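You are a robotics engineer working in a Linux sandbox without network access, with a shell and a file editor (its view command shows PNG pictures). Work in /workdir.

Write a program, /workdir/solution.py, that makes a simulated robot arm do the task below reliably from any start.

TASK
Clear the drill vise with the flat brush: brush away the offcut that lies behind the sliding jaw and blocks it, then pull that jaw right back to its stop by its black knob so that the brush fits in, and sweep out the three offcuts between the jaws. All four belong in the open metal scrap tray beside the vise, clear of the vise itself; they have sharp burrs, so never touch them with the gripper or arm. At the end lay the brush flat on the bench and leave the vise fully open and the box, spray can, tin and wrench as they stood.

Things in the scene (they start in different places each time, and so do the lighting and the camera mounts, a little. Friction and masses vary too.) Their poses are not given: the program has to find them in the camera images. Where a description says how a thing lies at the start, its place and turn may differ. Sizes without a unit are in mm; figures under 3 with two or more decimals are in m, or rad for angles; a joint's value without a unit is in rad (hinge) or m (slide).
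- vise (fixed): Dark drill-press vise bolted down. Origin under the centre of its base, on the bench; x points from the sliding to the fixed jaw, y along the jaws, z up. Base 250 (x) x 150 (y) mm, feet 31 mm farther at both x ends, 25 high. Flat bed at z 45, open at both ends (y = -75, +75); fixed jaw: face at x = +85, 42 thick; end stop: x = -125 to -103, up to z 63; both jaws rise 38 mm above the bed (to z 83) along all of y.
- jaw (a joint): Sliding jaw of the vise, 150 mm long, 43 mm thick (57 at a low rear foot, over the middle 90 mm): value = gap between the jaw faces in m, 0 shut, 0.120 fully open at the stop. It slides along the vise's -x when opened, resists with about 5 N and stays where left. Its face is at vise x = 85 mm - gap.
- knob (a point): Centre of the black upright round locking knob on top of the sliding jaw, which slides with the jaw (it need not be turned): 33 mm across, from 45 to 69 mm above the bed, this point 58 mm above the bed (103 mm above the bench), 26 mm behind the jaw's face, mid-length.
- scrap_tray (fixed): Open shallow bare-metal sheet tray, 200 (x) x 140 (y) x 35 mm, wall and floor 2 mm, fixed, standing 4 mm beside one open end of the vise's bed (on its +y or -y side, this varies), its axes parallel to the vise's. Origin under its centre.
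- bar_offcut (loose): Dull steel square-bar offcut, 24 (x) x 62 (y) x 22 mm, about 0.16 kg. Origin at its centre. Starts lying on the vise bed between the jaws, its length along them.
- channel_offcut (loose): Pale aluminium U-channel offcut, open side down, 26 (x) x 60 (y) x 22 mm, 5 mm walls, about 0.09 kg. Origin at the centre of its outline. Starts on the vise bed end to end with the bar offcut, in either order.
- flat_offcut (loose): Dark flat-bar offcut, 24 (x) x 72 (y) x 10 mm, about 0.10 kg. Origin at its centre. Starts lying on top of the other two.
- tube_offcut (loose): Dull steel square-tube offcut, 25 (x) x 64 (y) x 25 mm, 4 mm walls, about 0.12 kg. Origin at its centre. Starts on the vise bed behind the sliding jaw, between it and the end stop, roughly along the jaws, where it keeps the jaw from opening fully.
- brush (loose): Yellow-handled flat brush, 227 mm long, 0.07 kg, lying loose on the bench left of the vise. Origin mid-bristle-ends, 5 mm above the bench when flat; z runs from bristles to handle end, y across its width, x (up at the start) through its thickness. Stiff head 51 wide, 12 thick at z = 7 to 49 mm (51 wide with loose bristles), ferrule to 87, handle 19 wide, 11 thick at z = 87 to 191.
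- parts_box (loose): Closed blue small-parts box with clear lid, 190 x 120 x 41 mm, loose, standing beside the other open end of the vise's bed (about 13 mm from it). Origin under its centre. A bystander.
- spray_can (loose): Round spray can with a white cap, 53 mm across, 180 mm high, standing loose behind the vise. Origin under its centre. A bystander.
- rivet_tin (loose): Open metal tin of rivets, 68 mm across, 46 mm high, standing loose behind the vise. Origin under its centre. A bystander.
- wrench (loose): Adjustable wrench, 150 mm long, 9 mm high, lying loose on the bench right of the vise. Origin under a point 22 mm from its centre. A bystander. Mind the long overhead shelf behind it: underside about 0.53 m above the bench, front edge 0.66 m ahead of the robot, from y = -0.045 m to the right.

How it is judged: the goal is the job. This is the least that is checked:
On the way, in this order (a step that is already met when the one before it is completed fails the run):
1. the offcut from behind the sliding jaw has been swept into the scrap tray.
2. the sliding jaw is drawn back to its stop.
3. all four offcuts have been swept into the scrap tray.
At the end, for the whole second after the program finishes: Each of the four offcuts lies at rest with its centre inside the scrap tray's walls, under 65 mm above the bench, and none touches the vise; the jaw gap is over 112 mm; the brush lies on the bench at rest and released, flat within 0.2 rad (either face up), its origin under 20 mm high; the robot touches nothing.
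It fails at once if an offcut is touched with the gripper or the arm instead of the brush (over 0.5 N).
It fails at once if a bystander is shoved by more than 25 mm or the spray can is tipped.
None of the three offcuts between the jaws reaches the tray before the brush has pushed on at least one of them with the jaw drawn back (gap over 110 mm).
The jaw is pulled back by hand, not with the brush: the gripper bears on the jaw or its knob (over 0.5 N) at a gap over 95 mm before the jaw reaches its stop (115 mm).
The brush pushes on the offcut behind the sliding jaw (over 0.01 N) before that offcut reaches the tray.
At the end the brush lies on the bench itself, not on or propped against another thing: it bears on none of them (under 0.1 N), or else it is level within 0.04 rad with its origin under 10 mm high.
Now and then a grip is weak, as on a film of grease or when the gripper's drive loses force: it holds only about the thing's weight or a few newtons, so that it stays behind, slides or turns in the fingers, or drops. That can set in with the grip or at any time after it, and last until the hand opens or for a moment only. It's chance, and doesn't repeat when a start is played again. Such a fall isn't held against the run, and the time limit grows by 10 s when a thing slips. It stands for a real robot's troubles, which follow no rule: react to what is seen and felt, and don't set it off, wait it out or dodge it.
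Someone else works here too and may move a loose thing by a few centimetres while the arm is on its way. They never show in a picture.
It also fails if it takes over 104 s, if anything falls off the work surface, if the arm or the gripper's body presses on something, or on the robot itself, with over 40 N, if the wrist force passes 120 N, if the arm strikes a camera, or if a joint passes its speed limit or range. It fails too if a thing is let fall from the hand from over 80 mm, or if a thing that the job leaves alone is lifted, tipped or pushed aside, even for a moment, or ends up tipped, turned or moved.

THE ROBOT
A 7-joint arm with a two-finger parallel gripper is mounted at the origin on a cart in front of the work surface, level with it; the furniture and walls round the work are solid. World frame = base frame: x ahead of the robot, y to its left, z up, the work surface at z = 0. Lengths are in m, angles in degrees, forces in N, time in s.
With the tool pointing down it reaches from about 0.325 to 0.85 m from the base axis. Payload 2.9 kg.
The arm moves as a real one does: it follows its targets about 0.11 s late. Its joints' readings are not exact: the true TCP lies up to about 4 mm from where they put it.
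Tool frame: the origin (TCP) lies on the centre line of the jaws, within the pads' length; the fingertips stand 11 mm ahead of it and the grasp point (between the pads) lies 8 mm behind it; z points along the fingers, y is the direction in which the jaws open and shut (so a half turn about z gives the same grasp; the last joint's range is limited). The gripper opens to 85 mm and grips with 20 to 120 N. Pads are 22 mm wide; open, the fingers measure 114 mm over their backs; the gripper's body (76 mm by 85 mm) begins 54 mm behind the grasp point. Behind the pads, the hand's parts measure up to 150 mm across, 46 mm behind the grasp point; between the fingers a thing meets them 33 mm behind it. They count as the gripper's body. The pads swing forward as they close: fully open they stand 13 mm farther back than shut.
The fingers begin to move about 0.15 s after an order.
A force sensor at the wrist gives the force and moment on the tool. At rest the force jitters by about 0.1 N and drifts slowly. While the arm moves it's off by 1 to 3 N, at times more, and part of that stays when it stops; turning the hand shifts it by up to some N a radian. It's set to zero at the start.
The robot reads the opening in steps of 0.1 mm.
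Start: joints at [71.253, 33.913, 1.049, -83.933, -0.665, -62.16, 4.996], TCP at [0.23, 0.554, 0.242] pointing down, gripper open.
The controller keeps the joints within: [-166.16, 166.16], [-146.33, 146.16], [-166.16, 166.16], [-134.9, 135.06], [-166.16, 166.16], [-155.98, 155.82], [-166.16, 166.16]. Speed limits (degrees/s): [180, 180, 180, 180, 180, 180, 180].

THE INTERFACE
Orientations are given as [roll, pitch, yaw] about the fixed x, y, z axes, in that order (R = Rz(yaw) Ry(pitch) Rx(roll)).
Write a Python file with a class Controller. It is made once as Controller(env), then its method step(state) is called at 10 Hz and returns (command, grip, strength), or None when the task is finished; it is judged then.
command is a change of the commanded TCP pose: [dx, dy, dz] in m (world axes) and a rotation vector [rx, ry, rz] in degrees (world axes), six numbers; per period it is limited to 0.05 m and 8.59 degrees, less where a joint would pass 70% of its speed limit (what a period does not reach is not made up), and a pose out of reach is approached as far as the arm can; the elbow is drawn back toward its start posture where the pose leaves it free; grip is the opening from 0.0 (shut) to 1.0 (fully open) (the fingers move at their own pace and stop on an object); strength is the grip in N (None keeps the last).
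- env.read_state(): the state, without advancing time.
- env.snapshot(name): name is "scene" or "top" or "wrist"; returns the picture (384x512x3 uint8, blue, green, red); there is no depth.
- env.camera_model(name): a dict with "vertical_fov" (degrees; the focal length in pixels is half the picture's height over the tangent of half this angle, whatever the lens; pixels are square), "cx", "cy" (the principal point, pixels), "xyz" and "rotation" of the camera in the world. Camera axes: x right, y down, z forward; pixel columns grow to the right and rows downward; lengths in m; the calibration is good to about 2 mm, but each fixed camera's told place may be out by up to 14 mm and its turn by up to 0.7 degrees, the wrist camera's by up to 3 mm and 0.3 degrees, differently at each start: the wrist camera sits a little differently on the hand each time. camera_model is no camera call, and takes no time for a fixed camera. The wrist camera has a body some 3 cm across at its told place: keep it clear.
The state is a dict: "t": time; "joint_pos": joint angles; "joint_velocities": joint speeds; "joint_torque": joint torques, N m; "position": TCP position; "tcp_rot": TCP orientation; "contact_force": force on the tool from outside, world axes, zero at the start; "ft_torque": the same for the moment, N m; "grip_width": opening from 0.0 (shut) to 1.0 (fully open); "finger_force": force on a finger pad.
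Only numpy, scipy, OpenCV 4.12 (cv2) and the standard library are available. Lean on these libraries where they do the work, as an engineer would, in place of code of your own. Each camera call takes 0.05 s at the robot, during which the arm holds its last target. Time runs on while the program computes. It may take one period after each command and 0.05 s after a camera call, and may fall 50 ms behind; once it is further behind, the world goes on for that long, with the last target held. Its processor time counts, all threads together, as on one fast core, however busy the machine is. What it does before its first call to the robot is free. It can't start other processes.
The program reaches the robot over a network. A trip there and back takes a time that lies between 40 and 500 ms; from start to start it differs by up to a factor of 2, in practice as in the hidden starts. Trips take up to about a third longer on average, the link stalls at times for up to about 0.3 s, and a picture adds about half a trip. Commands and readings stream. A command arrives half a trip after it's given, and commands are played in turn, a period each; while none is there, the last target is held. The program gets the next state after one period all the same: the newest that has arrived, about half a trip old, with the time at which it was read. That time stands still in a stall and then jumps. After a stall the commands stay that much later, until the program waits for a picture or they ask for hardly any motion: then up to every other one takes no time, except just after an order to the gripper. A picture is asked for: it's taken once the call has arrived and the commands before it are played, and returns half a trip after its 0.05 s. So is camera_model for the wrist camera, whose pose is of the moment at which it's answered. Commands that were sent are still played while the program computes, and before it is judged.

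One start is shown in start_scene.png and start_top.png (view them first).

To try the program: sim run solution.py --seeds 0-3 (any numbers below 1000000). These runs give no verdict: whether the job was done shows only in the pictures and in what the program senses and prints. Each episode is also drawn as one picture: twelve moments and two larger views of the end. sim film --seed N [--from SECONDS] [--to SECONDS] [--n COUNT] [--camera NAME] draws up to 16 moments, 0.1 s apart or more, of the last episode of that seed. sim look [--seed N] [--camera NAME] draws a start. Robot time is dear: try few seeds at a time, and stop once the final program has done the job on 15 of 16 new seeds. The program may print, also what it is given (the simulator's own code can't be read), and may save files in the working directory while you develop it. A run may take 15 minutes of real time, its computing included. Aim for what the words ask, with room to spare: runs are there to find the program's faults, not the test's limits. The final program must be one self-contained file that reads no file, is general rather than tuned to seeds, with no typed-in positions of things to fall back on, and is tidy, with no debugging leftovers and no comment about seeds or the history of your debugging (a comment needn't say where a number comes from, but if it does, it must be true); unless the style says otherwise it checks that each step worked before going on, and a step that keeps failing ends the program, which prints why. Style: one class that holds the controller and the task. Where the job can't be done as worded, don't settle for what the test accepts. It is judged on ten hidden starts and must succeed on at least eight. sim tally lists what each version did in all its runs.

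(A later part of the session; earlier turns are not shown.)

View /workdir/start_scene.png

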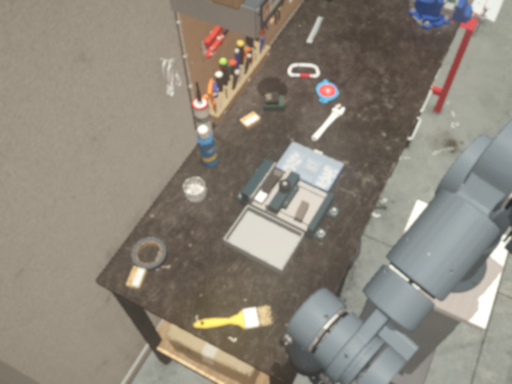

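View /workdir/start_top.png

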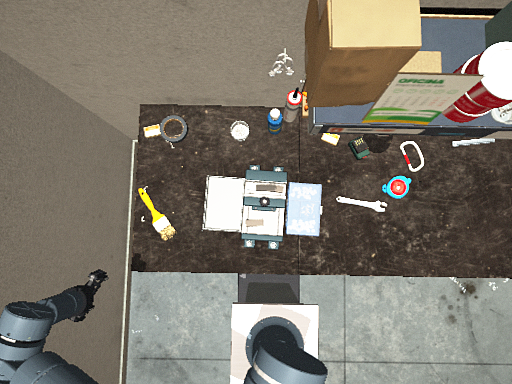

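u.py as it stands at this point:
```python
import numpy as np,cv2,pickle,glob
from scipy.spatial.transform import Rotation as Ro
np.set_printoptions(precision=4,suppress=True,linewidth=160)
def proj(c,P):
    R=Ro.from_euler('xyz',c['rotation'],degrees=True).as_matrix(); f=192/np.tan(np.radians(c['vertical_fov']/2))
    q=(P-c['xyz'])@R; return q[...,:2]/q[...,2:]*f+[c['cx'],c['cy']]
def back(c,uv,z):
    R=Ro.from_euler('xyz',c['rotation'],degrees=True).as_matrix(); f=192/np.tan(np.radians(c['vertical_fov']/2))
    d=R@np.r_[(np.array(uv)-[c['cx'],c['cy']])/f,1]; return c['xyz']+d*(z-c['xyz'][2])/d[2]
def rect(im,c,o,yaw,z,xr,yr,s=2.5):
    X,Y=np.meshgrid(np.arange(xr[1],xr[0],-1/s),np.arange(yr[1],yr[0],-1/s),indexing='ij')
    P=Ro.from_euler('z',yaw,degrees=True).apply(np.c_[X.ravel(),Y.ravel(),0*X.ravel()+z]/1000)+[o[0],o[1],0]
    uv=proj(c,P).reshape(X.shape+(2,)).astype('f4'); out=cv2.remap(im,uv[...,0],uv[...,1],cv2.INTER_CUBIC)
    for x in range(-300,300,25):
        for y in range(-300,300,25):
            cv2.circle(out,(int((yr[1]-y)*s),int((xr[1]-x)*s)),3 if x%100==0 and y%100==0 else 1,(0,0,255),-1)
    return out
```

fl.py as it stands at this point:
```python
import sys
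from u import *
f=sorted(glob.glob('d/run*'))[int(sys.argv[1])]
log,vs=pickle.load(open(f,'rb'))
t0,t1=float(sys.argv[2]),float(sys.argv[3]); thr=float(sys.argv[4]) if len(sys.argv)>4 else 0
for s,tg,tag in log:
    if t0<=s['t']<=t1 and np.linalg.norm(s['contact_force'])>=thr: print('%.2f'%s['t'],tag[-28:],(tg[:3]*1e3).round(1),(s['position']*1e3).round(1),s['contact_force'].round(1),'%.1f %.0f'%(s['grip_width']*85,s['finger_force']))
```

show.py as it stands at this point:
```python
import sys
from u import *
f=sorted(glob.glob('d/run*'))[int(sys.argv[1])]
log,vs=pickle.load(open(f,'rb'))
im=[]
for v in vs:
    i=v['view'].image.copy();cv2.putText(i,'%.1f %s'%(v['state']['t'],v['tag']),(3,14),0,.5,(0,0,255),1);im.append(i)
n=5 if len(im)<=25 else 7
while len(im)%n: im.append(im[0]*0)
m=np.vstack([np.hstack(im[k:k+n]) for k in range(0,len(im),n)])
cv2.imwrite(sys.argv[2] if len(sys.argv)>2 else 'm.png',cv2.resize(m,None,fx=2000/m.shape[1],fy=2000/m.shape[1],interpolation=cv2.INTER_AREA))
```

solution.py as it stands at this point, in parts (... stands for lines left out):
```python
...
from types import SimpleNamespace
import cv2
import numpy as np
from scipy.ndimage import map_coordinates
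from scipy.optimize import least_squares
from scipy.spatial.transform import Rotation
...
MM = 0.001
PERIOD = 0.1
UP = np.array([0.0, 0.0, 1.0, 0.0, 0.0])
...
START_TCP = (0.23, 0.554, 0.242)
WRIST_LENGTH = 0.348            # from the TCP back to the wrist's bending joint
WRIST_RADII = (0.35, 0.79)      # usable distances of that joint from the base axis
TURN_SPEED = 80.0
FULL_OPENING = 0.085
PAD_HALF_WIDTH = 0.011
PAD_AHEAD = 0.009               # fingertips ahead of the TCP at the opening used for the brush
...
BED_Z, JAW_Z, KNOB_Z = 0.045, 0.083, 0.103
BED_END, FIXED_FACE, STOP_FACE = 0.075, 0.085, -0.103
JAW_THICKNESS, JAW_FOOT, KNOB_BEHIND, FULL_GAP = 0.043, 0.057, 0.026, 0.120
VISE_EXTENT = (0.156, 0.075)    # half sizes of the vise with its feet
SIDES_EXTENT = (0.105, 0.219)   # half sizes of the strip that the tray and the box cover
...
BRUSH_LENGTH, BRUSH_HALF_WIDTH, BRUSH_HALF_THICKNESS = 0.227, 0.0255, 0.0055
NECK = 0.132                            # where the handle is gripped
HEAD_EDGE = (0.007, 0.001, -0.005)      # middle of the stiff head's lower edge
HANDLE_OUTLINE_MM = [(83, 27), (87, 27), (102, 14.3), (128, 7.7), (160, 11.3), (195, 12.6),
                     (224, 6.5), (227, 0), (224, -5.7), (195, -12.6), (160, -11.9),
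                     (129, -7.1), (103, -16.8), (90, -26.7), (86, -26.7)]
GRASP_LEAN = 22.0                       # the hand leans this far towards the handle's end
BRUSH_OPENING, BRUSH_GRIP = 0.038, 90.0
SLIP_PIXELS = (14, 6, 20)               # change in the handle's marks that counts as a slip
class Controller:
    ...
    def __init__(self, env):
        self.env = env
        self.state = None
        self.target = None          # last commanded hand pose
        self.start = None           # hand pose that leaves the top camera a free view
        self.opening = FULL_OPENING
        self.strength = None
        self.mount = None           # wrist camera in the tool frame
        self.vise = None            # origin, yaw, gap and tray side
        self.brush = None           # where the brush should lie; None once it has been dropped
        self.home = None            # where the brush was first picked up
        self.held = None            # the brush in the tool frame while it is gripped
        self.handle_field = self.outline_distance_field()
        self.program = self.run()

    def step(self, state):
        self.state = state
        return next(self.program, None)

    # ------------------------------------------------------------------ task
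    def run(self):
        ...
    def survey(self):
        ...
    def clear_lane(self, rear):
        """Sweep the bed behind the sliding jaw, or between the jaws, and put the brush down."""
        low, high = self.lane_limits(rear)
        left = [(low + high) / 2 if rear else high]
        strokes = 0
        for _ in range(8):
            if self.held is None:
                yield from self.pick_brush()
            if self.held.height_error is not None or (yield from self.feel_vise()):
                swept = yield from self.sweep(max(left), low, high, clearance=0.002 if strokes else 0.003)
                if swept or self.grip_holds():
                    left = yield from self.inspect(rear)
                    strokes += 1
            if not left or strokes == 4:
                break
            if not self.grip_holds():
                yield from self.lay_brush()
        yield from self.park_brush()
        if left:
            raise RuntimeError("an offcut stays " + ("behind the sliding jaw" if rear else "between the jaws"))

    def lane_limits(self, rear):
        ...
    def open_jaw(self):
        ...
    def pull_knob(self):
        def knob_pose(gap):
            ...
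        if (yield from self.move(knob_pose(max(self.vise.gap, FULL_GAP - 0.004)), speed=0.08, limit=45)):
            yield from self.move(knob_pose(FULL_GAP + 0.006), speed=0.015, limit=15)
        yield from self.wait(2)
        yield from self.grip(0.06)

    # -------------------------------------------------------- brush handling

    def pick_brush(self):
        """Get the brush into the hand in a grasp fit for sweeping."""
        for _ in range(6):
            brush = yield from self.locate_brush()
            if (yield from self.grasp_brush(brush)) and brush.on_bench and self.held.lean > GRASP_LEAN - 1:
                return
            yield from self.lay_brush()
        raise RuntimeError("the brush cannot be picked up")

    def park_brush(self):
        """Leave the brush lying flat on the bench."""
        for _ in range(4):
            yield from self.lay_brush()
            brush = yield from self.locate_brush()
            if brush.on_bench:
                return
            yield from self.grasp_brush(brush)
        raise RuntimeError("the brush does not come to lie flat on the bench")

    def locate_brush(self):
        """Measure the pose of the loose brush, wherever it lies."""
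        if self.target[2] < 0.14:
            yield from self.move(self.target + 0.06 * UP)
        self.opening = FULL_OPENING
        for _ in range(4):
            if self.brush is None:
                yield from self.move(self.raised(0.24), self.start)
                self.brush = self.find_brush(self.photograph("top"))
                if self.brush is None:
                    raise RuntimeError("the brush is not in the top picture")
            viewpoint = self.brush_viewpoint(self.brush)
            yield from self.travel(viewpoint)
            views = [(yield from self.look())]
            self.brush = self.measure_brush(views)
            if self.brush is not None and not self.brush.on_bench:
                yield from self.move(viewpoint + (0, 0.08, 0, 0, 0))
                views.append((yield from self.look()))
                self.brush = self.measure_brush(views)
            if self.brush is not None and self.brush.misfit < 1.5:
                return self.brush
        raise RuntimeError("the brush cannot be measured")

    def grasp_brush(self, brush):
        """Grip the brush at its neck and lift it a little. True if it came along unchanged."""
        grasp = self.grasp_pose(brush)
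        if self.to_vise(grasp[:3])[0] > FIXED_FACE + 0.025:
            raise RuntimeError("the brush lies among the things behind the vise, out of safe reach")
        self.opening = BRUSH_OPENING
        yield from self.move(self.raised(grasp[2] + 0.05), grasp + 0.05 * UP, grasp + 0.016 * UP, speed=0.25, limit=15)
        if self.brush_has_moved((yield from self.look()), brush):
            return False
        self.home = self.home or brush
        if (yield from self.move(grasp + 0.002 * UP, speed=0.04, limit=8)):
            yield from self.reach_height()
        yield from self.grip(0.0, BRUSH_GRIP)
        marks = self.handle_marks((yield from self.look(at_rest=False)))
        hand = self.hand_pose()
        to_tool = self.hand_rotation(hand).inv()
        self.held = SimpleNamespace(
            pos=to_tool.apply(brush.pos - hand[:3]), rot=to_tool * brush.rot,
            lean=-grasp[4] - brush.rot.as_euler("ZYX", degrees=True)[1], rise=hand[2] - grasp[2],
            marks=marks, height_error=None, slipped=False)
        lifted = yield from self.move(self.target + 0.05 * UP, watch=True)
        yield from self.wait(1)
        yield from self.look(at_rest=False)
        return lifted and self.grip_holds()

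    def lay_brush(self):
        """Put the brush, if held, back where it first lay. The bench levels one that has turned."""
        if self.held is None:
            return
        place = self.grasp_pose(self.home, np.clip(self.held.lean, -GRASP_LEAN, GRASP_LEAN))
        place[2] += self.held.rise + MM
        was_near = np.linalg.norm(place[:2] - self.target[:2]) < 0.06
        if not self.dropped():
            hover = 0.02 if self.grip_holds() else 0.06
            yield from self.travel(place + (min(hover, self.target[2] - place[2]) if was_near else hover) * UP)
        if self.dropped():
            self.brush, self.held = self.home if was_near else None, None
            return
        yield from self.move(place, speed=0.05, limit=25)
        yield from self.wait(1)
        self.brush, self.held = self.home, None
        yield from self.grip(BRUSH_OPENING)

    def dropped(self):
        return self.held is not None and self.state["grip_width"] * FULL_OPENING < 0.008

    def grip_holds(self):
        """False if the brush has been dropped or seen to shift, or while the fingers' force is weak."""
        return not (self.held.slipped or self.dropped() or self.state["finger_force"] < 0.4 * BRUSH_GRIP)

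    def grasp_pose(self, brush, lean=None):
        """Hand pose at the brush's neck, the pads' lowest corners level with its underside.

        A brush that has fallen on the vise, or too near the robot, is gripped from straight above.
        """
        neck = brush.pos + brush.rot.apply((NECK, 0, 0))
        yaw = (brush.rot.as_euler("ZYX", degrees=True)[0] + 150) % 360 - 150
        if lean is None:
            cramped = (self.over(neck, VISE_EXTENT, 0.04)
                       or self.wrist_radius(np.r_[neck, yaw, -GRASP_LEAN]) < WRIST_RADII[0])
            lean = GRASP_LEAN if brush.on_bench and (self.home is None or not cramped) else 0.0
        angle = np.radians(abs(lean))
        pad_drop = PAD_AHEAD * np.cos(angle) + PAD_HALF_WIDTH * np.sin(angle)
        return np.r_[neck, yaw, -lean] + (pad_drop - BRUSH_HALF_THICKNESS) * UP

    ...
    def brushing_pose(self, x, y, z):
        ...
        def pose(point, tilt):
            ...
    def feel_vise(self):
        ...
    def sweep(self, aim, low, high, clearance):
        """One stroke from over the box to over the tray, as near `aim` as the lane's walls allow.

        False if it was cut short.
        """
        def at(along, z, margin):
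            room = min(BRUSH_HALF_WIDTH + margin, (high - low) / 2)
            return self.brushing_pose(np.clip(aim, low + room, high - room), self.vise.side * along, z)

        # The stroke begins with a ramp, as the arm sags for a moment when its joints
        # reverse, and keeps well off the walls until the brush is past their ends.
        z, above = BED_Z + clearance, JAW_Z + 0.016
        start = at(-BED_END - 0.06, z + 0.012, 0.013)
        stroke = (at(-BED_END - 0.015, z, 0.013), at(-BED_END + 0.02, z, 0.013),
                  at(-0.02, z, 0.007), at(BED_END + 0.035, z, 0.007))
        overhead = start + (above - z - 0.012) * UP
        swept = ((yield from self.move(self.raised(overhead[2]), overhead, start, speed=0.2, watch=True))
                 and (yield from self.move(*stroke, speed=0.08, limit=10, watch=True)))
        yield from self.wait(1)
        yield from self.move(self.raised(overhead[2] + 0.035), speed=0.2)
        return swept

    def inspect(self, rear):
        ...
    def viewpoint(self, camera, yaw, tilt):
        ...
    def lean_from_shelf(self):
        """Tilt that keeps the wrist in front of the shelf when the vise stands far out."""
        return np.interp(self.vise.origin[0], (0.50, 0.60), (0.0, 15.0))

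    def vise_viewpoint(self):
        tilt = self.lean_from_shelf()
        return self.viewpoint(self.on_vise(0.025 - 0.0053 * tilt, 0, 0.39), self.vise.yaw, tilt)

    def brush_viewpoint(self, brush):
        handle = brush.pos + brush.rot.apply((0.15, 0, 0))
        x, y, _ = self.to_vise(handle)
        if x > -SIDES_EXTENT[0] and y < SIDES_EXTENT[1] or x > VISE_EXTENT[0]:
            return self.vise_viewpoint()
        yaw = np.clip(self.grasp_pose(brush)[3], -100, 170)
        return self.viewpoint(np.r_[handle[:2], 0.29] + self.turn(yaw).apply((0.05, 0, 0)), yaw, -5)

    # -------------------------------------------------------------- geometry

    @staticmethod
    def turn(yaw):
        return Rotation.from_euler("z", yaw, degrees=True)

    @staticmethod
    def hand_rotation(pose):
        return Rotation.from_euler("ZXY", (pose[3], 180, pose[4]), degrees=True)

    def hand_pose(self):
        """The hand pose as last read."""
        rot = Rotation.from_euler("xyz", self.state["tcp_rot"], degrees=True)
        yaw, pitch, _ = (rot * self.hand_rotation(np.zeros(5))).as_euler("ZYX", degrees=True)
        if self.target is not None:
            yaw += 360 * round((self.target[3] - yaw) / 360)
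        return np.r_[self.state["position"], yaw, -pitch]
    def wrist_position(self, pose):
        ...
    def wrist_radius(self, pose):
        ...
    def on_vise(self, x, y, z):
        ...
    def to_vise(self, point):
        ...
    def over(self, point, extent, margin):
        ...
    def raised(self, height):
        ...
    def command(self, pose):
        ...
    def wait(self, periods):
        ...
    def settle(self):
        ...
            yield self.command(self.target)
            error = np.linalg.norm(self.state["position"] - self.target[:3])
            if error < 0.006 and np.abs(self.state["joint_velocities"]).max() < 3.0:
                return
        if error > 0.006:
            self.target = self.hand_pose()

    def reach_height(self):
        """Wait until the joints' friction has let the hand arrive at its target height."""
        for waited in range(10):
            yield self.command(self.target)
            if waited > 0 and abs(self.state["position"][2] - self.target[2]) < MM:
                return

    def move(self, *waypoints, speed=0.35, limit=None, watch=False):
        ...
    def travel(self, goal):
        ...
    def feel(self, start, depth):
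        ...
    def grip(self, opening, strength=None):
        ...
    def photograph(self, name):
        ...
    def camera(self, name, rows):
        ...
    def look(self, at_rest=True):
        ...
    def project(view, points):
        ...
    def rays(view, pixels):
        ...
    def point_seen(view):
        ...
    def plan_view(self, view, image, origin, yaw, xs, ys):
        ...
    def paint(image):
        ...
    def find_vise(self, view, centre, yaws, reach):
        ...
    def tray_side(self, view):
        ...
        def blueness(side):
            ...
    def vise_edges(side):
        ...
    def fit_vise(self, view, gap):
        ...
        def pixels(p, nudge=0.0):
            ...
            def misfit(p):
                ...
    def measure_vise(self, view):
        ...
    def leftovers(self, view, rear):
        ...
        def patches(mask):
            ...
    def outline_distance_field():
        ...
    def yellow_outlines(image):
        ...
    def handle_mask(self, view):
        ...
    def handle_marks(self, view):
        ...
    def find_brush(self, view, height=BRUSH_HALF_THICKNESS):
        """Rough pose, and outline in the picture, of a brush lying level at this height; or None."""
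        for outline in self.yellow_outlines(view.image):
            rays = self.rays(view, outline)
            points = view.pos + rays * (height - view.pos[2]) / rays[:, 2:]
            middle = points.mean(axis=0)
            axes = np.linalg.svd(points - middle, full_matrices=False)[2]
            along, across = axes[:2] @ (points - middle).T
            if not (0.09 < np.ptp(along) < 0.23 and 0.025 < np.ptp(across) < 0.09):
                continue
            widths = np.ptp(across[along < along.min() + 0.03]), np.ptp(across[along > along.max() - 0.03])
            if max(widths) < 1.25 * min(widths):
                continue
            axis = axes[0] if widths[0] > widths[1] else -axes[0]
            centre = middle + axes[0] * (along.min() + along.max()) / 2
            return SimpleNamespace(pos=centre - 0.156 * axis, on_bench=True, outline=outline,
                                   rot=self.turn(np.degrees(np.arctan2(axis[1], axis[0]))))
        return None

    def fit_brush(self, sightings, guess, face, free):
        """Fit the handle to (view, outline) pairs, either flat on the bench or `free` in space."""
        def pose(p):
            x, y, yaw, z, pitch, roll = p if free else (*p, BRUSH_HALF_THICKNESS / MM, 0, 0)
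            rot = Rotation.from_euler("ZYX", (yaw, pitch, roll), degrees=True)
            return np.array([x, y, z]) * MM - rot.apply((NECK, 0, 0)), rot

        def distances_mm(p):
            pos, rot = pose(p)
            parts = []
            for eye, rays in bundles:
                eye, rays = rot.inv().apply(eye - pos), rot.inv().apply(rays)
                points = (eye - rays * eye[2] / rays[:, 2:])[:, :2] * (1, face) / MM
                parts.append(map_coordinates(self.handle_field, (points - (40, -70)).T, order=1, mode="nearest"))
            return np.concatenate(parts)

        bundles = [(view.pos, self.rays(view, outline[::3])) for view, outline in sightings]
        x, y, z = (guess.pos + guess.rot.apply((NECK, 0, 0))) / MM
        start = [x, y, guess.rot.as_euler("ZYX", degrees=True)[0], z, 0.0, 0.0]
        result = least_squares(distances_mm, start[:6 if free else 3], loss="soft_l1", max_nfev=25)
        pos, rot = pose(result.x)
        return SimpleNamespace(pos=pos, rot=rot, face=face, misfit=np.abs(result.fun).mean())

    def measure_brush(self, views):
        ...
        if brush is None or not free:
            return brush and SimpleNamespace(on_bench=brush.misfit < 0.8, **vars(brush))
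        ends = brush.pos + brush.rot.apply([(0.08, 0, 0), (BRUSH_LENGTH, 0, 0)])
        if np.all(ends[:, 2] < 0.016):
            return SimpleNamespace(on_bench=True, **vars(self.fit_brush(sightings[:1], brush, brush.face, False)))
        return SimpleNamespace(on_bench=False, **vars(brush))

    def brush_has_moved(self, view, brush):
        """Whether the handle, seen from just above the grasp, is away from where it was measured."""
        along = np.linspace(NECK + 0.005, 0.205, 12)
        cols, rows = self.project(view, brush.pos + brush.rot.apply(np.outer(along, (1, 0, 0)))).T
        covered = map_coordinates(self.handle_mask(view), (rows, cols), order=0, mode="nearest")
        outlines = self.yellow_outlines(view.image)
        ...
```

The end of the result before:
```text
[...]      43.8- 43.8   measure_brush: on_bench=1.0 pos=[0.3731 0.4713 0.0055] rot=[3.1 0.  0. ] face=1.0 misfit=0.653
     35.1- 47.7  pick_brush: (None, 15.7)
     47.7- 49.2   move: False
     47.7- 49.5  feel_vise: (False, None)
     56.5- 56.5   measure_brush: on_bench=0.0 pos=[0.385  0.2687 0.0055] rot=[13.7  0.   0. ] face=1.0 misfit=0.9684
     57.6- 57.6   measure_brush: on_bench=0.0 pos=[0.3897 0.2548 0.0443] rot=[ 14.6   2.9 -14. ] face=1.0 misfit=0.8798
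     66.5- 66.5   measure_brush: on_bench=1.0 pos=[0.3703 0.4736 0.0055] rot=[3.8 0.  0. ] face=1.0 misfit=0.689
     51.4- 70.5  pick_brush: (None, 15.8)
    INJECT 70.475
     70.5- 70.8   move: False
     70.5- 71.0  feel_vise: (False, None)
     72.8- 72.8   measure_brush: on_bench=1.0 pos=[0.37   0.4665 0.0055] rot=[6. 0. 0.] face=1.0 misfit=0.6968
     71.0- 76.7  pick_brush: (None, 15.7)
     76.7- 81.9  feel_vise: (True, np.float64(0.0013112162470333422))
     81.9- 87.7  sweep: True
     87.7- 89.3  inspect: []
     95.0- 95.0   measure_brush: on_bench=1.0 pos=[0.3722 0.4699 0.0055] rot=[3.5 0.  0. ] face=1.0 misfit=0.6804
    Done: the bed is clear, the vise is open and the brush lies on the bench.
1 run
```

```bash
cd /workdir; cat > wk.py <<'E'
from u import *
import sys
for f in sorted(glob.glob('d/run*'))[int(sys.argv[1]):]:
    log,vs=pickle.load(open(f,'rb'));out=[];prev=None
    for s,tg,tag in log:
        w=s['grip_width']*85;F=s['finger_force']
        k='G' if F>60 and w<19 else 'k' if 30<w<34.5 and F>20 else 'w' if 14<w<20 else '0' if w<8 else '-'
        if k!=prev: out.append([k,s['t'],s['t'],F,tag.split('/')[-2:]]);prev=k
        out[-1][2]=s['t'];out[-1][3]=min(out[-1][3],F)
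    print(f[-8:],' '.join('%s%.1f-%.1f%s'%(k,a,b,'(%.0f)'%F if k=='w' else '') for k,a,b,F,t in out if k!='-'))
E
python3 wk.py 0; python3 fl.py -2 76 84 | cut -c1-130 | awk 'NR%2'; python3 show.py -2; python3 show.py -1 m2.png
```

View /workdir/m.png

View /workdir/m2.png

```text
_610.pkl G11.4-26.9 k34.9-37.3 G45.9-66.0 w66.1-66.1(52)
_632.pkl w11.4-11.4(9) G11.5-26.0 w26.1-26.1(12) k35.0-37.4 w45.5-45.5(8) G45.7-55.8 055.9-67.7
_578.pkl G12.5-28.3 k36.4-38.9 G47.1-68.0
_555.pkl G11.5-30.4 k36.8-39.3 G46.1-71.4 w71.5-71.5(47)
_632.pkl w12.5-12.5(35) G12.6-28.1 k36.0-38.4 G46.6-46.7 w47.1-47.4(1) 047.5-48.2 w52.2-52.2(36) G52.3-72.9 w73.0-73.0(48)
_563.pkl G8.2-26.5 k33.2-35.7 G42.6-61.3
_572.pkl G8.5-25.0 k31.2-33.6 w39.9-39.9(9) G40.0-56.7
_570.pkl G8.6-14.7 w14.8-15.2(4) G15.3-26.4 w26.5-26.5(28) k32.8-35.1 w41.8-41.8(0) G41.9-59.5
_556.pkl G8.4-25.4 w25.5-25.5(22) k31.6-34.0 G40.0-42.3 w42.4-42.4(8) G42.7-45.8 w45.9-45.9(2) w51.1-51.1(9) G51.2-51.3 w51.6-52.2(26) G52.3-54.0 w54.1-54.1(24) G59.1-76.2 w76.2-76.2(28)
_522.pkl w8.6-8.6(9) G8.7-26.5 w26.6-26.6(0) k32.3-34.7 w41.5-41.5(8) G41.6-43.7 w43.8-43.8(9) G44.1-46.5 w46.6-46.6(0) w51.4-51.4(8) G51.5-51.6 w51.9-53.0(3) w57.9-57.9(8) G58.0-68.6 w68.7-68.7(0) 069.3-70.0 w70.1-70.1(0) k81.8-81.8 w81.9-81.9(33) G82.0-82.1 w82.5-82.7(3) G83.0-87.0 w91.6-91.6(7) G91.7-109.9
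_553.pkl w8.4-8.4(35) G8.5-25.0 w25.1-25.1(18) k30.9-33.3 w40.0-40.0(9) G40.1-40.2 w40.5-41.6(26) G46.3-49.2 w49.2-49.2(0) w49.8-49.8(0) 049.9-52.4 w52.5-52.5(0) w60.5-60.5(32) G60.6-64.5 w64.6-64.6(2) G69.2-70.7 071.1-71.9 w72.0-72.0(0) G75.5-92.6
76.07 clear_lane/pick_brush/move [469.  179.9 254.9] [470.8 147.4 256.7] [0.  0.7 0.7] 85.0 0
76.28 clear_lane/pick_brush [469.  179.9 254.9] [470.  175.1 255.7] [-0.1  0.8 -0.3] 85.0 0
76.73 /pick_brush/grasp_brush/move [471.7 171.5 249.1] [469.3 179.4 255.3] [0.  0.8 0. ] 85.0 0
76.93 /pick_brush/grasp_brush/move [481.2 141.9 228.7] [469.1 179.2 254. ] [0.2 1.2 0.5] 79.5 0
77.12 /pick_brush/grasp_brush/move [493.4 104.  202.4] [471.6 164.9 242.1] [1.4 1.4 0.8] 52.6 0
77.33 /pick_brush/grasp_brush/move [505.5  66.  176.1] [483.1 129.  215.9] [ 0.6  1.5 -0.2] 38.1 0
77.53 /pick_brush/grasp_brush/move [517.7  28.1 149.8] [495.4  91.5 188.7] [0.4 0.3 0.9] 38.1 0
77.71 /pick_brush/grasp_brush/move [529.9  -9.9 123.5] [505.8  60.6 166.4] [ 0.7  2.6 -0. ] 38.1 0
77.93 /pick_brush/grasp_brush/move [539.3 -39.4  95.5] [519.8  18.7 136.5] [ 0.8  1.7 -0.6] 38.1 0
78.12 /pick_brush/grasp_brush/move [542.1 -47.9  70.8] [531.2 -15.8 110.3] [ 1.  -0.1  0.9] 38.1 0
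78.33 /pick_brush/grasp_brush/move [542.1 -47.9  63.2] [537.4 -43.5  82.2] [ 0.7 -0.6  0.9] 38.1 0
78.53 _lane/pick_brush/grasp_brush [542.1 -47.9  63.2] [546.2 -44.4  66.3] [ 2.1  0.9 -0.1] 38.1 0
78.73 _lane/pick_brush/grasp_brush [542.1 -47.9  63.2] [541.9 -46.5  61. ] [ 0.8  0.6 -0.5] 38.1 0
78.92 _lane/pick_brush/grasp_brush [542.1 -47.9  63.2] [541.1 -47.5  60.6] [1.7 0.9 0.1] 38.1 0
79.13 _lane/pick_brush/grasp_brush [542.1 -47.9  63.2] [542.4 -47.7  63.4] [1.4 1.  0.3] 38.1 0
79.33 _lane/pick_brush/grasp_brush [542.1 -47.9  63.2] [542.3 -47.8  63.5] [1.3 0.9 0.2] 38.1 0
79.53 _lane/pick_brush/grasp_brush [542.1 -47.9  63.2] [542.3 -47.8  63.5] [1.4 1.  0.1] 38.1 0
79.73 _lane/pick_brush/grasp_brush [542.1 -47.9  63.2] [542.3 -47.8  63.5] [1.2 1.  0.1] 38.1 0
79.92 /pick_brush/grasp_brush/move [542.1 -47.9  61.5] [542.3 -47.8  63.5] [1.1 1.  0. ] 38.1 0
80.34 /pick_brush/grasp_brush/move [542.1 -47.9  54.5] [542.7 -47.8  63.6] [1.  1.2 0.3] 38.1 0
80.52 /pick_brush/grasp_brush/move [542.1 -47.9  49.2] [543.5 -47.5  61.1] [0.9 0.9 0. ] 38.1 0
80.74 _lane/pick_brush/grasp_brush [542.1 -47.9  49.2] [544.8 -47.6  55.4] [ 0.6  1.  -0.2] 38.1 0
80.94 _lane/pick_brush/grasp_brush [542.1 -47.9  49.2] [543.  -47.7  50.6] [0.7 2.6 8.4] 38.1 4
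81.14 _lane/pick_brush/grasp_brush [542.1 -47.9  49.2] [543.  -47.7  50.4] [-1.5  6.8 32.2] 38.1 16
81.34 _lane/pick_brush/grasp_brush [542.1 -47.9  49.2] [543.  -47.7  50.3] [-5.4 10.9 55.2] 38.1 28
81.54 /pick_brush/grasp_brush/grip [542.1 -47.9  49.2] [543.1 -47.7  50.2] [-6.9 14.2 73.7] 38.1 37
81.73 /pick_brush/grasp_brush/grip [542.1 -47.9  49.2] [543.1 -47.8  50.2] [-7.4 13.5 70.2] 38.1 35
81.94 /pick_brush/grasp_brush/grip [542.1 -47.9  49.2] [545.4 -48.8  51.7] [-10.6   7.4  64.1] 19.2 33
82.13 /pick_brush/grasp_brush/move [542.1 -47.9  52. ] [545.6 -49.1  52. ] [-2.7  5.4 71.5] 16.4 123
82.50 /pick_brush/grasp_brush/move [542.1 -47.9  74.2] [546.8 -51.2  51.7] [ 0.5  3.5 69. ] 18.9 40
82.74 ne/pick_brush/lay_brush/move [542.1 -47.9  77.9] [543.3 -48.8  53.3] [ 1.1  1.1 -2.6] 18.7 3
83.14 ne/pick_brush/lay_brush/move [542.1 -47.9 111.1] [541.5 -48.3  73.9] [ 1.3  1.2 -0.6] 16.0 92
83.34 ne/pick_brush/lay_brush/move [542.1 -47.9 173.7] [537.1 -47.8  84.8] [ 1.6  1.  -2.5] 16.0 92
83.55 ne/pick_brush/lay_brush/move [539.4 -36.5 223.2] [538.4 -46.8 135.5] [2.  0.  0.4] 16.0 92
83.75 ne/pick_brush/lay_brush/move [530.1   3.5 230.5] [539.1 -46.  197.5] [ 1.7  1.5 -0.4] 16.0 92
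83.92 ne/pick_brush/lay_brush/move [518.1  54.8 221.1] [537.  -32.3 231.2] [ 0.1 -0.4 -0.3] 16.0 92
```

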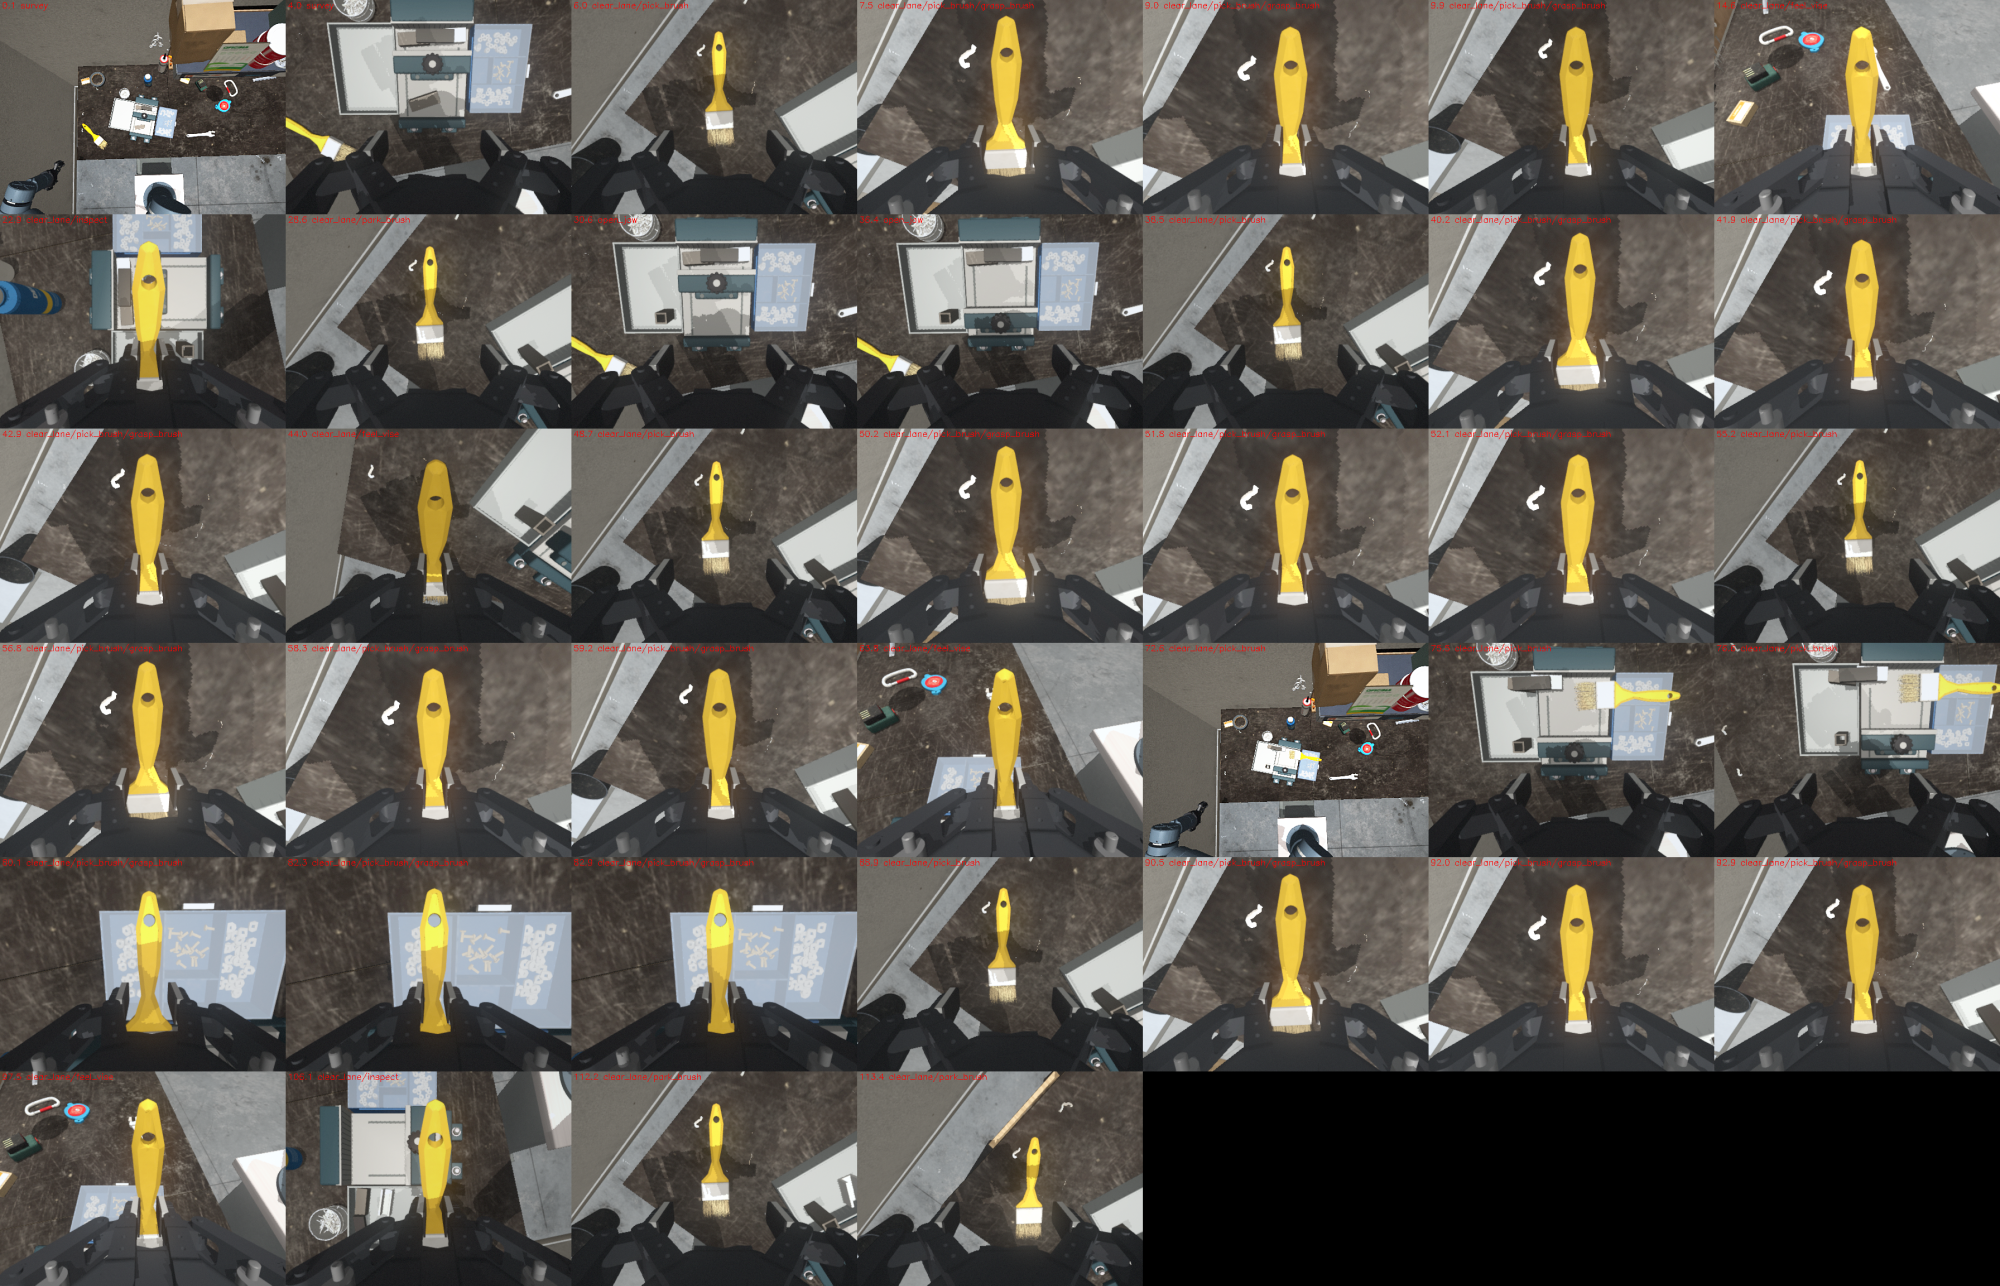

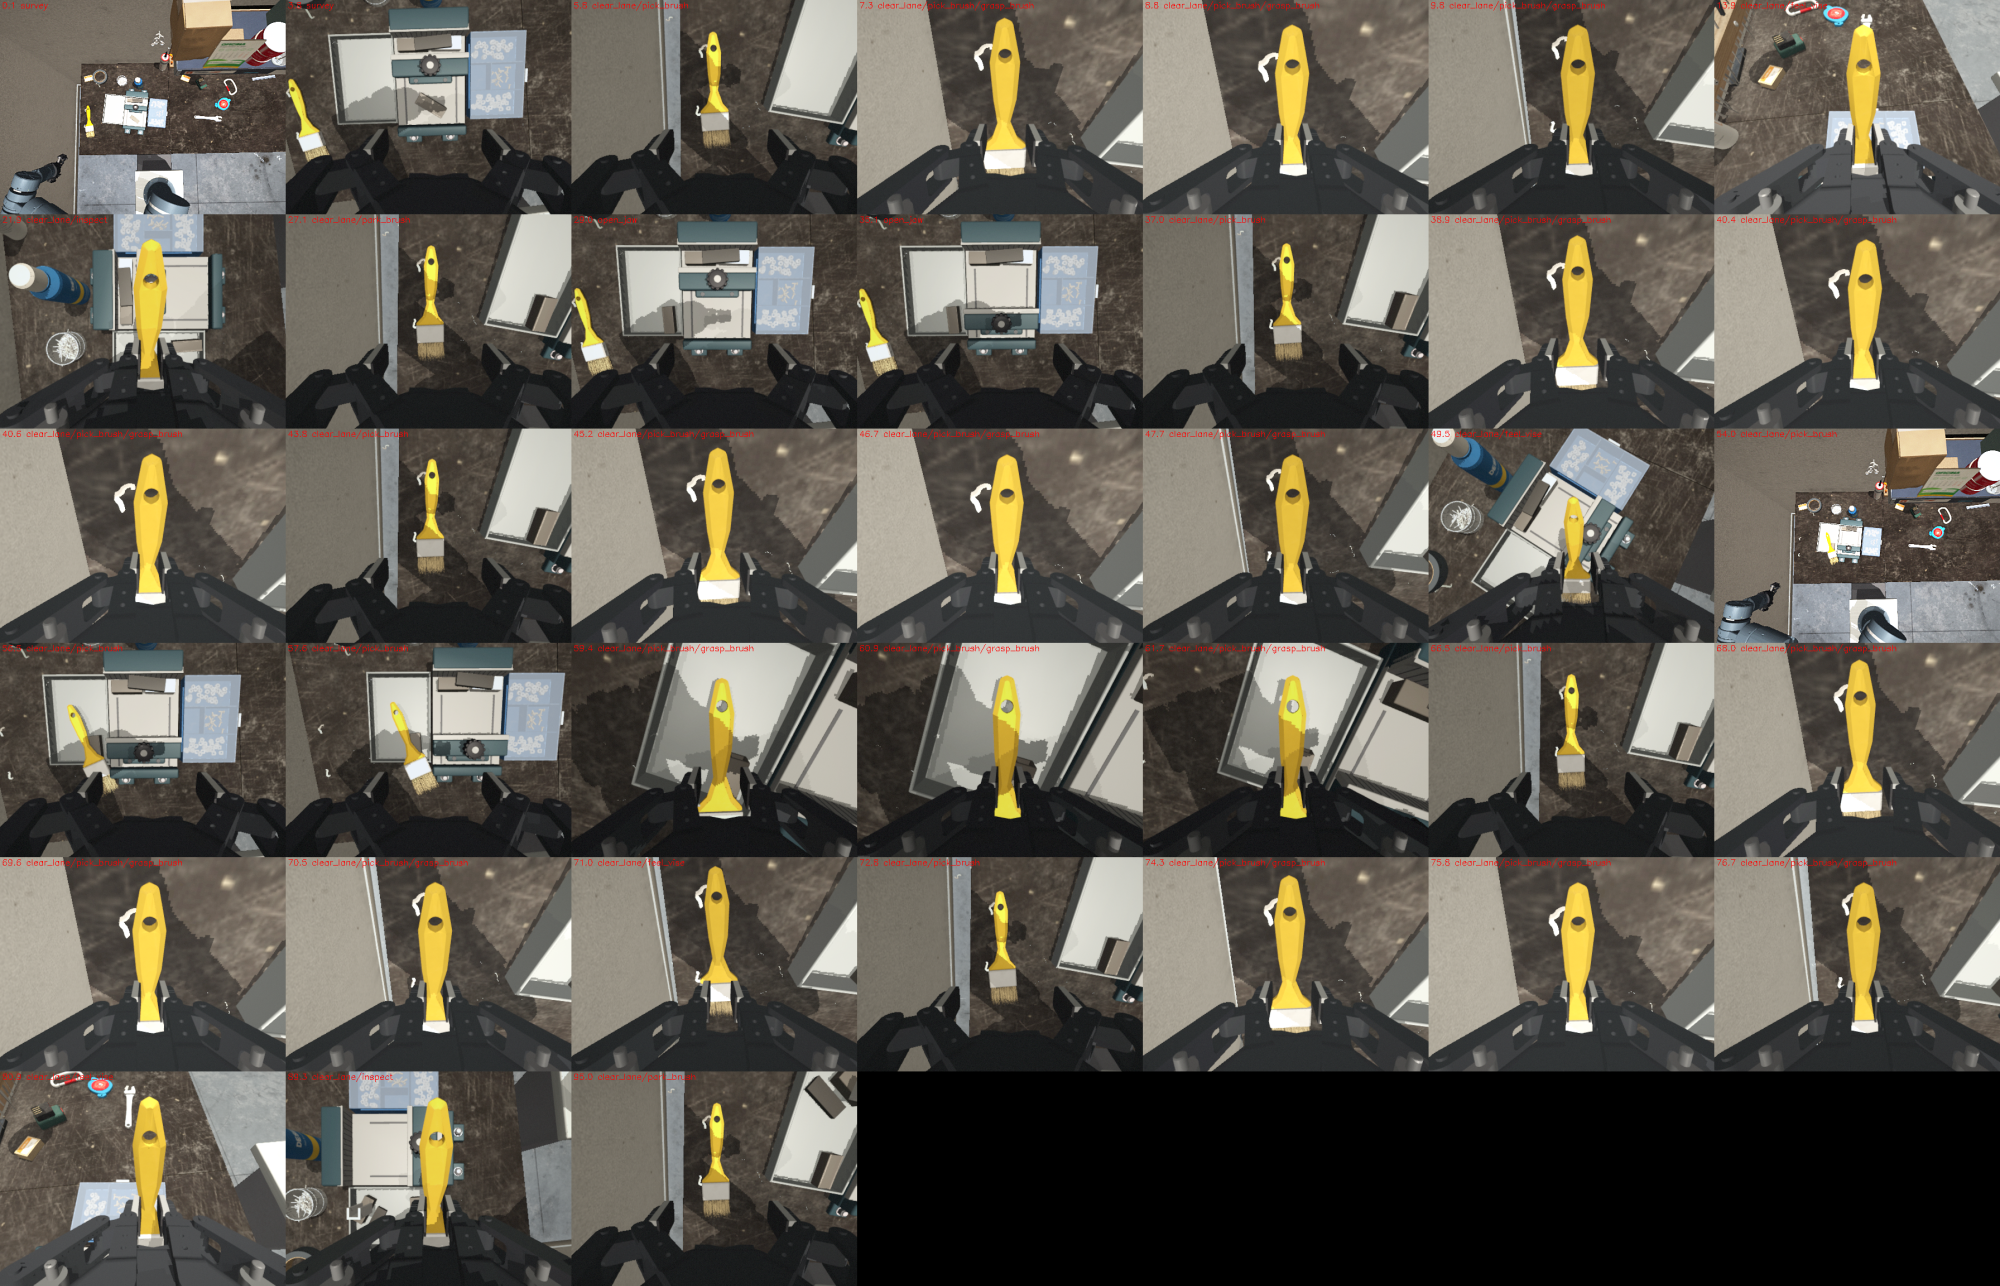

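```bash
cd /workdir; python3 - <<'E'
s=open('solution.py').read()
def rep(a,b):
    global s
    assert s.count(a)==1,a
    s=s.replace(a,b)
def between(a,b,new):
    global s
    i=s.index(a);j=s.index(b,i);s=s[:i]+new+s[j:]
between("    def pick_brush","    def dropped",'''    def pick_brush(self):
        """Get the brush into the hand in a grasp fit for sweeping."""
        for _ in range(8):
            brush = self.home if self.laid_down else (yield from self.locate_brush())
            if (yield from self.grasp_brush(brush)) and brush.on_bench and self.held.lean > GRASP_LEAN - 1:
                return
            yield from self.lay_brush()
        raise RuntimeError("the brush cannot be picked up")

    def park_brush(self):
        """Leave the brush lying flat on the bench."""
        for _ in range(4):
            yield from self.lay_brush()
            if self.laid_down:
                yield from self.move(self.target + 0.09 * UP)
                brush = self.measure_brush([(yield from self.look())])
                if brush is not None and brush.on_bench:
                    return
            brush = yield from self.locate_brush()
            if brush.on_bench:
                return
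            yield from self.grasp_brush(brush)
        raise RuntimeError("the brush does not come to lie flat on the bench")

    def locate_brush(self):
        """Measure the pose of the loose brush, wherever it lies."""
        if self.target[2] < 0.09:
            yield from self.move(self.target + 0.06 * UP)
        self.opening, self.laid_down = FULL_OPENING, False
        for _ in range(4):
            if self.brush is None:
                yield from self.move(self.raised(0.24), self.start)
                self.brush = self.find_brush(self.photograph("top"))
                if self.brush is None:
                    raise RuntimeError("the brush is not in the top picture")
            viewpoint = self.brush_viewpoint(self.brush)
            yield from self.travel(viewpoint)
            views = [(yield from self.look())]
            self.brush = self.measure_brush(views)
            if self.brush is not None and not self.brush.on_bench:
                sideways = 0.07 if self.brush.pos[1] > viewpoint[1] or viewpoint[1] < 0.15 else -0.07
                yield from self.move(viewpoint + (0, sideways, 0, 0, 0))
                views.append((yield from self.look()))
                self.brush = self.measure_brush(views)
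            if self.brush is not None and self.brush.misfit < 1.8:
                return self.brush
        raise RuntimeError("the brush cannot be measured")

    def grasp_brush(self, brush):
        """Grip the brush at its neck and lift it a little. True if it came along unchanged."""
        hover = self.grasp_pose(brush) + 0.016 * UP
        if self.to_vise(hover[:3])[0] > FIXED_FACE + 0.025 and abs(self.to_vise(hover[:3])[1]) < SIDES_EXTENT[1]:
            raise RuntimeError("the brush lies among the things behind the vise, out of safe reach")
        self.opening, self.laid_down = BRUSH_OPENING, False
        if brush.on_bench:
            yield from self.travel(hover)
        else:
            yield from self.travel(hover + 0.03 * UP)
            yield from self.move(hover, speed=0.05, limit=8)
        brush = self.confirm_brush((yield from self.look()), brush)
        if brush is None:
            return False
        self.home = self.home or brush
        grasp = self.grasp_pose(brush, -hover[4])
        yield from self.lower(grasp + (0.002 if brush.on_bench else 0.005) * UP)
        yield from self.grip(0.0, BRUSH_GRIP)
        marks = self.handle_marks((yield from self.look(at_rest=False)))
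        hand = self.hand_pose()
        to_tool = self.hand_rotation(hand).inv()
        self.held = SimpleNamespace(
            pos=to_tool.apply(brush.pos - hand[:3]), rot=to_tool * brush.rot,
            lean=-grasp[4] - brush.rot.as_euler("ZYX", degrees=True)[1], rise=hand[2] - grasp[2],
            marks=marks, height_error=None, slipped=False, last_place=hand[:3])
        lifted = yield from self.move(self.target + 0.05 * UP, watch=True)
        yield from self.wait(1)
        yield from self.look(at_rest=False)
        return lifted and self.grip_holds()

    def lay_brush(self):
        """Put the brush, if held, back where it first lay. The bench levels one that has turned."""
        if self.held is None:
            return
        place = self.grasp_pose(self.home, np.clip(self.held.lean, -GRASP_LEAN, GRASP_LEAN))
        place[2] += self.held.rise + MM
        hover = 0.02 if self.grip_holds() else 0.05
        if np.linalg.norm(place[:2] - self.target[:2]) < 0.02:
            hover = np.clip(self.target[2] - place[2], 0.0, hover)
        if not self.dropped():
            yield from self.travel(place + hover * UP)
        if self.dropped():
            rot = self.turn(self.target[3])
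            self.brush = SimpleNamespace(pos=self.held.last_place - rot.apply((NECK, 0, 0)), rot=rot)
            self.held = None
            return
        yield from self.move(place, speed=0.05, limit=25)
        yield from self.wait(1)
        self.brush, self.held, self.laid_down = self.home, None, True
        yield from self.grip(BRUSH_OPENING)

''')
rep('''        self.state = state
        return next''','''        self.state = state
        if self.held is not None and not self.dropped():
            self.held.last_place = np.array(state["position"])
        return next''')
rep("# where the brush should lie; None once it has been dropped","# best guess of where the loose brush lies, or None")
rep('''        self.held = None            # the''','''        self.laid_down = False      # whether it has just been put back there
        self.held = None            # the''')
between("    def reach_height","    def move(",'''    def lower(self, goal):
        """Go down slowly and wait until the hand is really there; stop on meeting something."""
        rest = self.state["contact_force"][2]
        yield from self.move(goal, speed=0.04, limit=8)
        for waited in range(10):
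            if self.state["contact_force"][2] - rest > 6.0:
                yield self.command(self.raised(self.state["position"][2] + 0.003))
                return
            if waited > 1 and abs(self.state["position"][2] - self.target[2]) < MM:
                return
            yield self.command(self.target)

''')
between("    def brush_viewpoint","    # ----",'''    def brush_viewpoint(self, brush):
        """From above the brush; but from the vise's viewpoint if it lies on or behind the vise."""
        handle = brush.pos + brush.rot.apply((0.15, 0, 0))
        x, y, _ = self.to_vise(handle)
        if x > -SIDES_EXTENT[0] and y < SIDES_EXTENT[1] or x > VISE_EXTENT[0]:
            return self.vise_viewpoint()
        yaw = np.clip(self.hand_yaw(brush), -100, 170)
        return self.viewpoint(np.r_[handle[:2], 0.29] + self.turn(yaw).apply((0.05, 0, 0)), yaw, -5)

''')
rep('''        yaw = (brush.rot.as_euler("ZYX", degrees=True)[0] + 150) % 360 - 150
''','''        yaw = self.hand_yaw(brush)
''')
rep('''    def grasp_pose(''','''    @staticmethod
    def hand_yaw(brush):
        """The handle's heading, taken within the range that the last joint allows."""
        return (brush.rot.as_euler("ZYX", degrees=True)[0] + 150) % 360 - 150

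    def grasp_pose(''')
rep("pos=centre - 0.156 * axis, on_bench=True, outline","pos=centre - 0.156 * axis, outline")
i=s.index("    def fit_brush")
s=s[:i]+'''    def fit_brush(self, sightings, guess, freedoms):
        """Fit the handle to (view, outline) pairs.

        The first `freedoms` of the neck's x, y, heading, z, pitch and roll are
        fitted; the others are those of a brush flat on the bench.
        """
        def pose(p):
            x, y, yaw, z, pitch, roll = np.r_[p, flat[freedoms:]]
            rot = Rotation.from_euler("ZYX", (yaw, pitch, roll), degrees=True)
            return np.array([x, y, z]) * MM - rot.apply((NECK, 0, 0)), rot

        def distances_mm(p):
            pos, rot = pose(p)
            parts = []
            for eye, rays in bundles:
                eye, rays = rot.inv().apply(eye - pos), rot.inv().apply(rays)
                points = (eye - rays * eye[2] / rays[:, 2:])[:, :2] / MM
                parts.append(map_coordinates(self.handle_field, (points - (40, -70)).T, order=1, mode="nearest"))
            return np.concatenate(parts)

        bundles = [(view.pos, self.rays(view, outline[::3])) for view, outline in sightings]
        flat = (0, 0, 0, BRUSH_HALF_THICKNESS / MM, 0, 0)
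        x, y, z = (guess.pos + guess.rot.apply((NECK, 0, 0))) / MM
        start = (x, y, self.hand_yaw(guess), z, 0.0, 0.0)
        result = least_squares(distances_mm, start[:freedoms], loss="soft_l1", max_nfev=25)
        pos, rot = pose(result.x)
        return SimpleNamespace(pos=pos, rot=rot, misfit=np.abs(result.fun).mean(), on_bench=freedoms == 3)

    def measure_brush(self, views):
        """The brush's pose, or None if unseen. One picture serves if it is on the bench; otherwise two."""
        rough = [self.find_brush(view) for view in views]
        if any(brush is None for brush in rough):
            return None
        sightings = [(view, brush.outline) for view, brush in zip(views, rough)]
        if len(views) == 1:
            brush = self.fit_brush(sightings, rough[0], 4)
        else:
            guesses = [rough[0], self.find_brush(views[0], 0.08) or rough[0]]
            brush = min((self.fit_brush(sightings, guess, 6) for guess in guesses), key=lambda fit: fit.misfit)
        axis = brush.pos + brush.rot.apply(np.outer(np.linspace(0.02, BRUSH_LENGTH, 6), (1, 0, 0)))
        may_be_propped = len(views) == 1 and (brush.misfit > 1.3 or any(
            self.over(point, extent, 0.0) for point in axis for extent in (VISE_EXTENT, SIDES_EXTENT)))
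        if may_be_propped or axis[:, 2].max() > 0.018:
            return brush
        return self.fit_brush(sightings[:1], rough[0], 3)

    def confirm_brush(self, view, brush):
        """The brush's pose as seen from just above the grasp; None if it is not where expected."""
        outlines = self.yellow_outlines(view.image)
        if not outlines:
            return None
        if not brush.on_bench:
            handle = brush.pos + brush.rot.apply(np.outer(np.linspace(NECK + 0.005, 0.19, 8), (1, 0, 0)))
            cols, rows = self.project(view, handle).T
            return brush if map_coordinates(self.handle_mask(view), (rows, cols), order=0).all() else None
        seen = self.fit_brush([(view, outlines[0])], brush, 3)
        shift = brush.rot.inv().apply(seen.pos + seen.rot.apply((NECK, 0, 0)) - brush.pos) - (NECK, 0, 0)
        turned = np.degrees((brush.rot.inv() * seen.rot).magnitude())
        return seen if seen.misfit < 2.0 and abs(shift[0]) < 0.015 and abs(shift[1]) < 0.008 and turned < 8 else None
'''
rep("speed=0.08, limit=10, watch","speed=0.09, limit=10, watch")
open('solution.py','w').write(s)
E
sed -i 's/brush_has_moved/confirm_brush/' devtail.py
cat > t6.py <<'E'
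from u import *
import solution as S, sys,time
C=S.Controller(None)
for f in sorted(glob.glob('d/run*'))[2:]:
    log,vs=pickle.load(open(f,'rb'));r=[];C.vise=vs[2]['vise'];b=None;prev=None
    for i,v in enumerate(vs):
        t=v['tag'].split('/')[-1]
        if t in('pick_brush','park_brush') and v['name']=='wrist':
            b=C.measure_brush([v['view']])
            if b is not None:
                ro=C.find_brush(v['view']);z=C.fit_brush([(v['view'],ro.outline)],ro,4)
                r.append('%s z%.0f m%.2f'%('B' if b.on_bench else 'UP',z.pos[2]*1e3,z.misfit))
        elif t=='grasp_brush' and prev!=t and b is not None and b.on_bench:
            c=C.confirm_brush(v['view'],b)
            r.append('None' if c is None else '(%.1f %.1f %.1f° m%.2f)'%(*(b.rot.inv().apply(c.pos+c.rot.apply((.132,0,0))-b.pos)[:2]*1e3-(132,0)),(b.rot.inv()*c.rot).as_rotvec(degrees=True)[2],c.misfit))
        prev=t
    print(f[-8:],*r)
E
python3 t6.py
```

```text
_578.pkl B z5 m0.47 (-0.5 -0.1 -0.1° m0.70) B z5 m0.46 B z6 m0.49 (-0.4 -0.0 -0.1° m0.68) B z6 m0.46
_555.pkl B z2 m0.38 (-0.9 0.4 0.4° m0.50) B z1 m0.40 B z2 m0.39 (1.0 0.9 0.2° m0.49) B z1 m0.38
_632.pkl B z0 m0.47 (-0.8 0.0 -0.2° m0.60) B z2 m0.49 B z2 m0.46 (-0.6 -0.3 -0.2° m0.60) B z2 m0.45 (1.8 -0.2 -0.3° m0.61) B z3 m0.43
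_563.pkl B z1 m0.50 (-0.9 -0.2 -0.1° m0.57) B z0 m0.52 B z2 m0.47 (-0.6 0.1 0.0° m0.56) B z1 m0.47
_572.pkl B z1 m0.39 (-0.5 -1.4 0.0° m0.54) B z0 m0.40 B z2 m0.37 (-0.2 -1.5 0.1° m0.54) B z0 m0.40
_570.pkl B z2 m0.48 (-0.2 -0.4 0.2° m0.50) B z2 m0.48 B z3 m0.48 (-2.2 -0.7 0.1° m0.56) B z1 m0.48
_556.pkl B z3 m0.39 (-0.8 -1.3 0.1° m0.67) B z1 m0.37 B z3 m0.39 (-0.5 -1.2 0.2° m0.66) B z4 m0.40 (-1.8 -1.2 0.1° m0.69) B z3 m0.40 (0.3 0.3 0.3° m0.64) B z1 m0.40
_522.pkl B z-1 m0.50 (1.9 -0.5 -0.1° m0.76) B z-1 m0.51 B z-1 m0.51 (0.3 -0.3 0.0° m0.58) B z-0 m0.52 (-0.6 -0.5 -0.0° m0.64) B z0 m0.50 (-0.9 0.0 0.3° m0.60) UP z27 m0.98 UP z7 m0.83 B z1 m0.51 (1.8 0.3 0.1° m0.72) B z-2 m0.49 B z2 m0.46
_553.pkl B z2 m0.49 (1.7 0.5 0.1° m0.63) B z1 m0.49 B z2 m0.49 (-0.3 -0.4 0.0° m0.55) B z1 m0.48 (-1.3 0.2 0.2° m0.58) UP z21 m0.66 UP z17 m0.86 B z0 m0.52 (1.3 1.6 0.3° m0.65) B z0 m0.52 (-0.7 0.3 0.1° m0.57) B z0 m0.45
```

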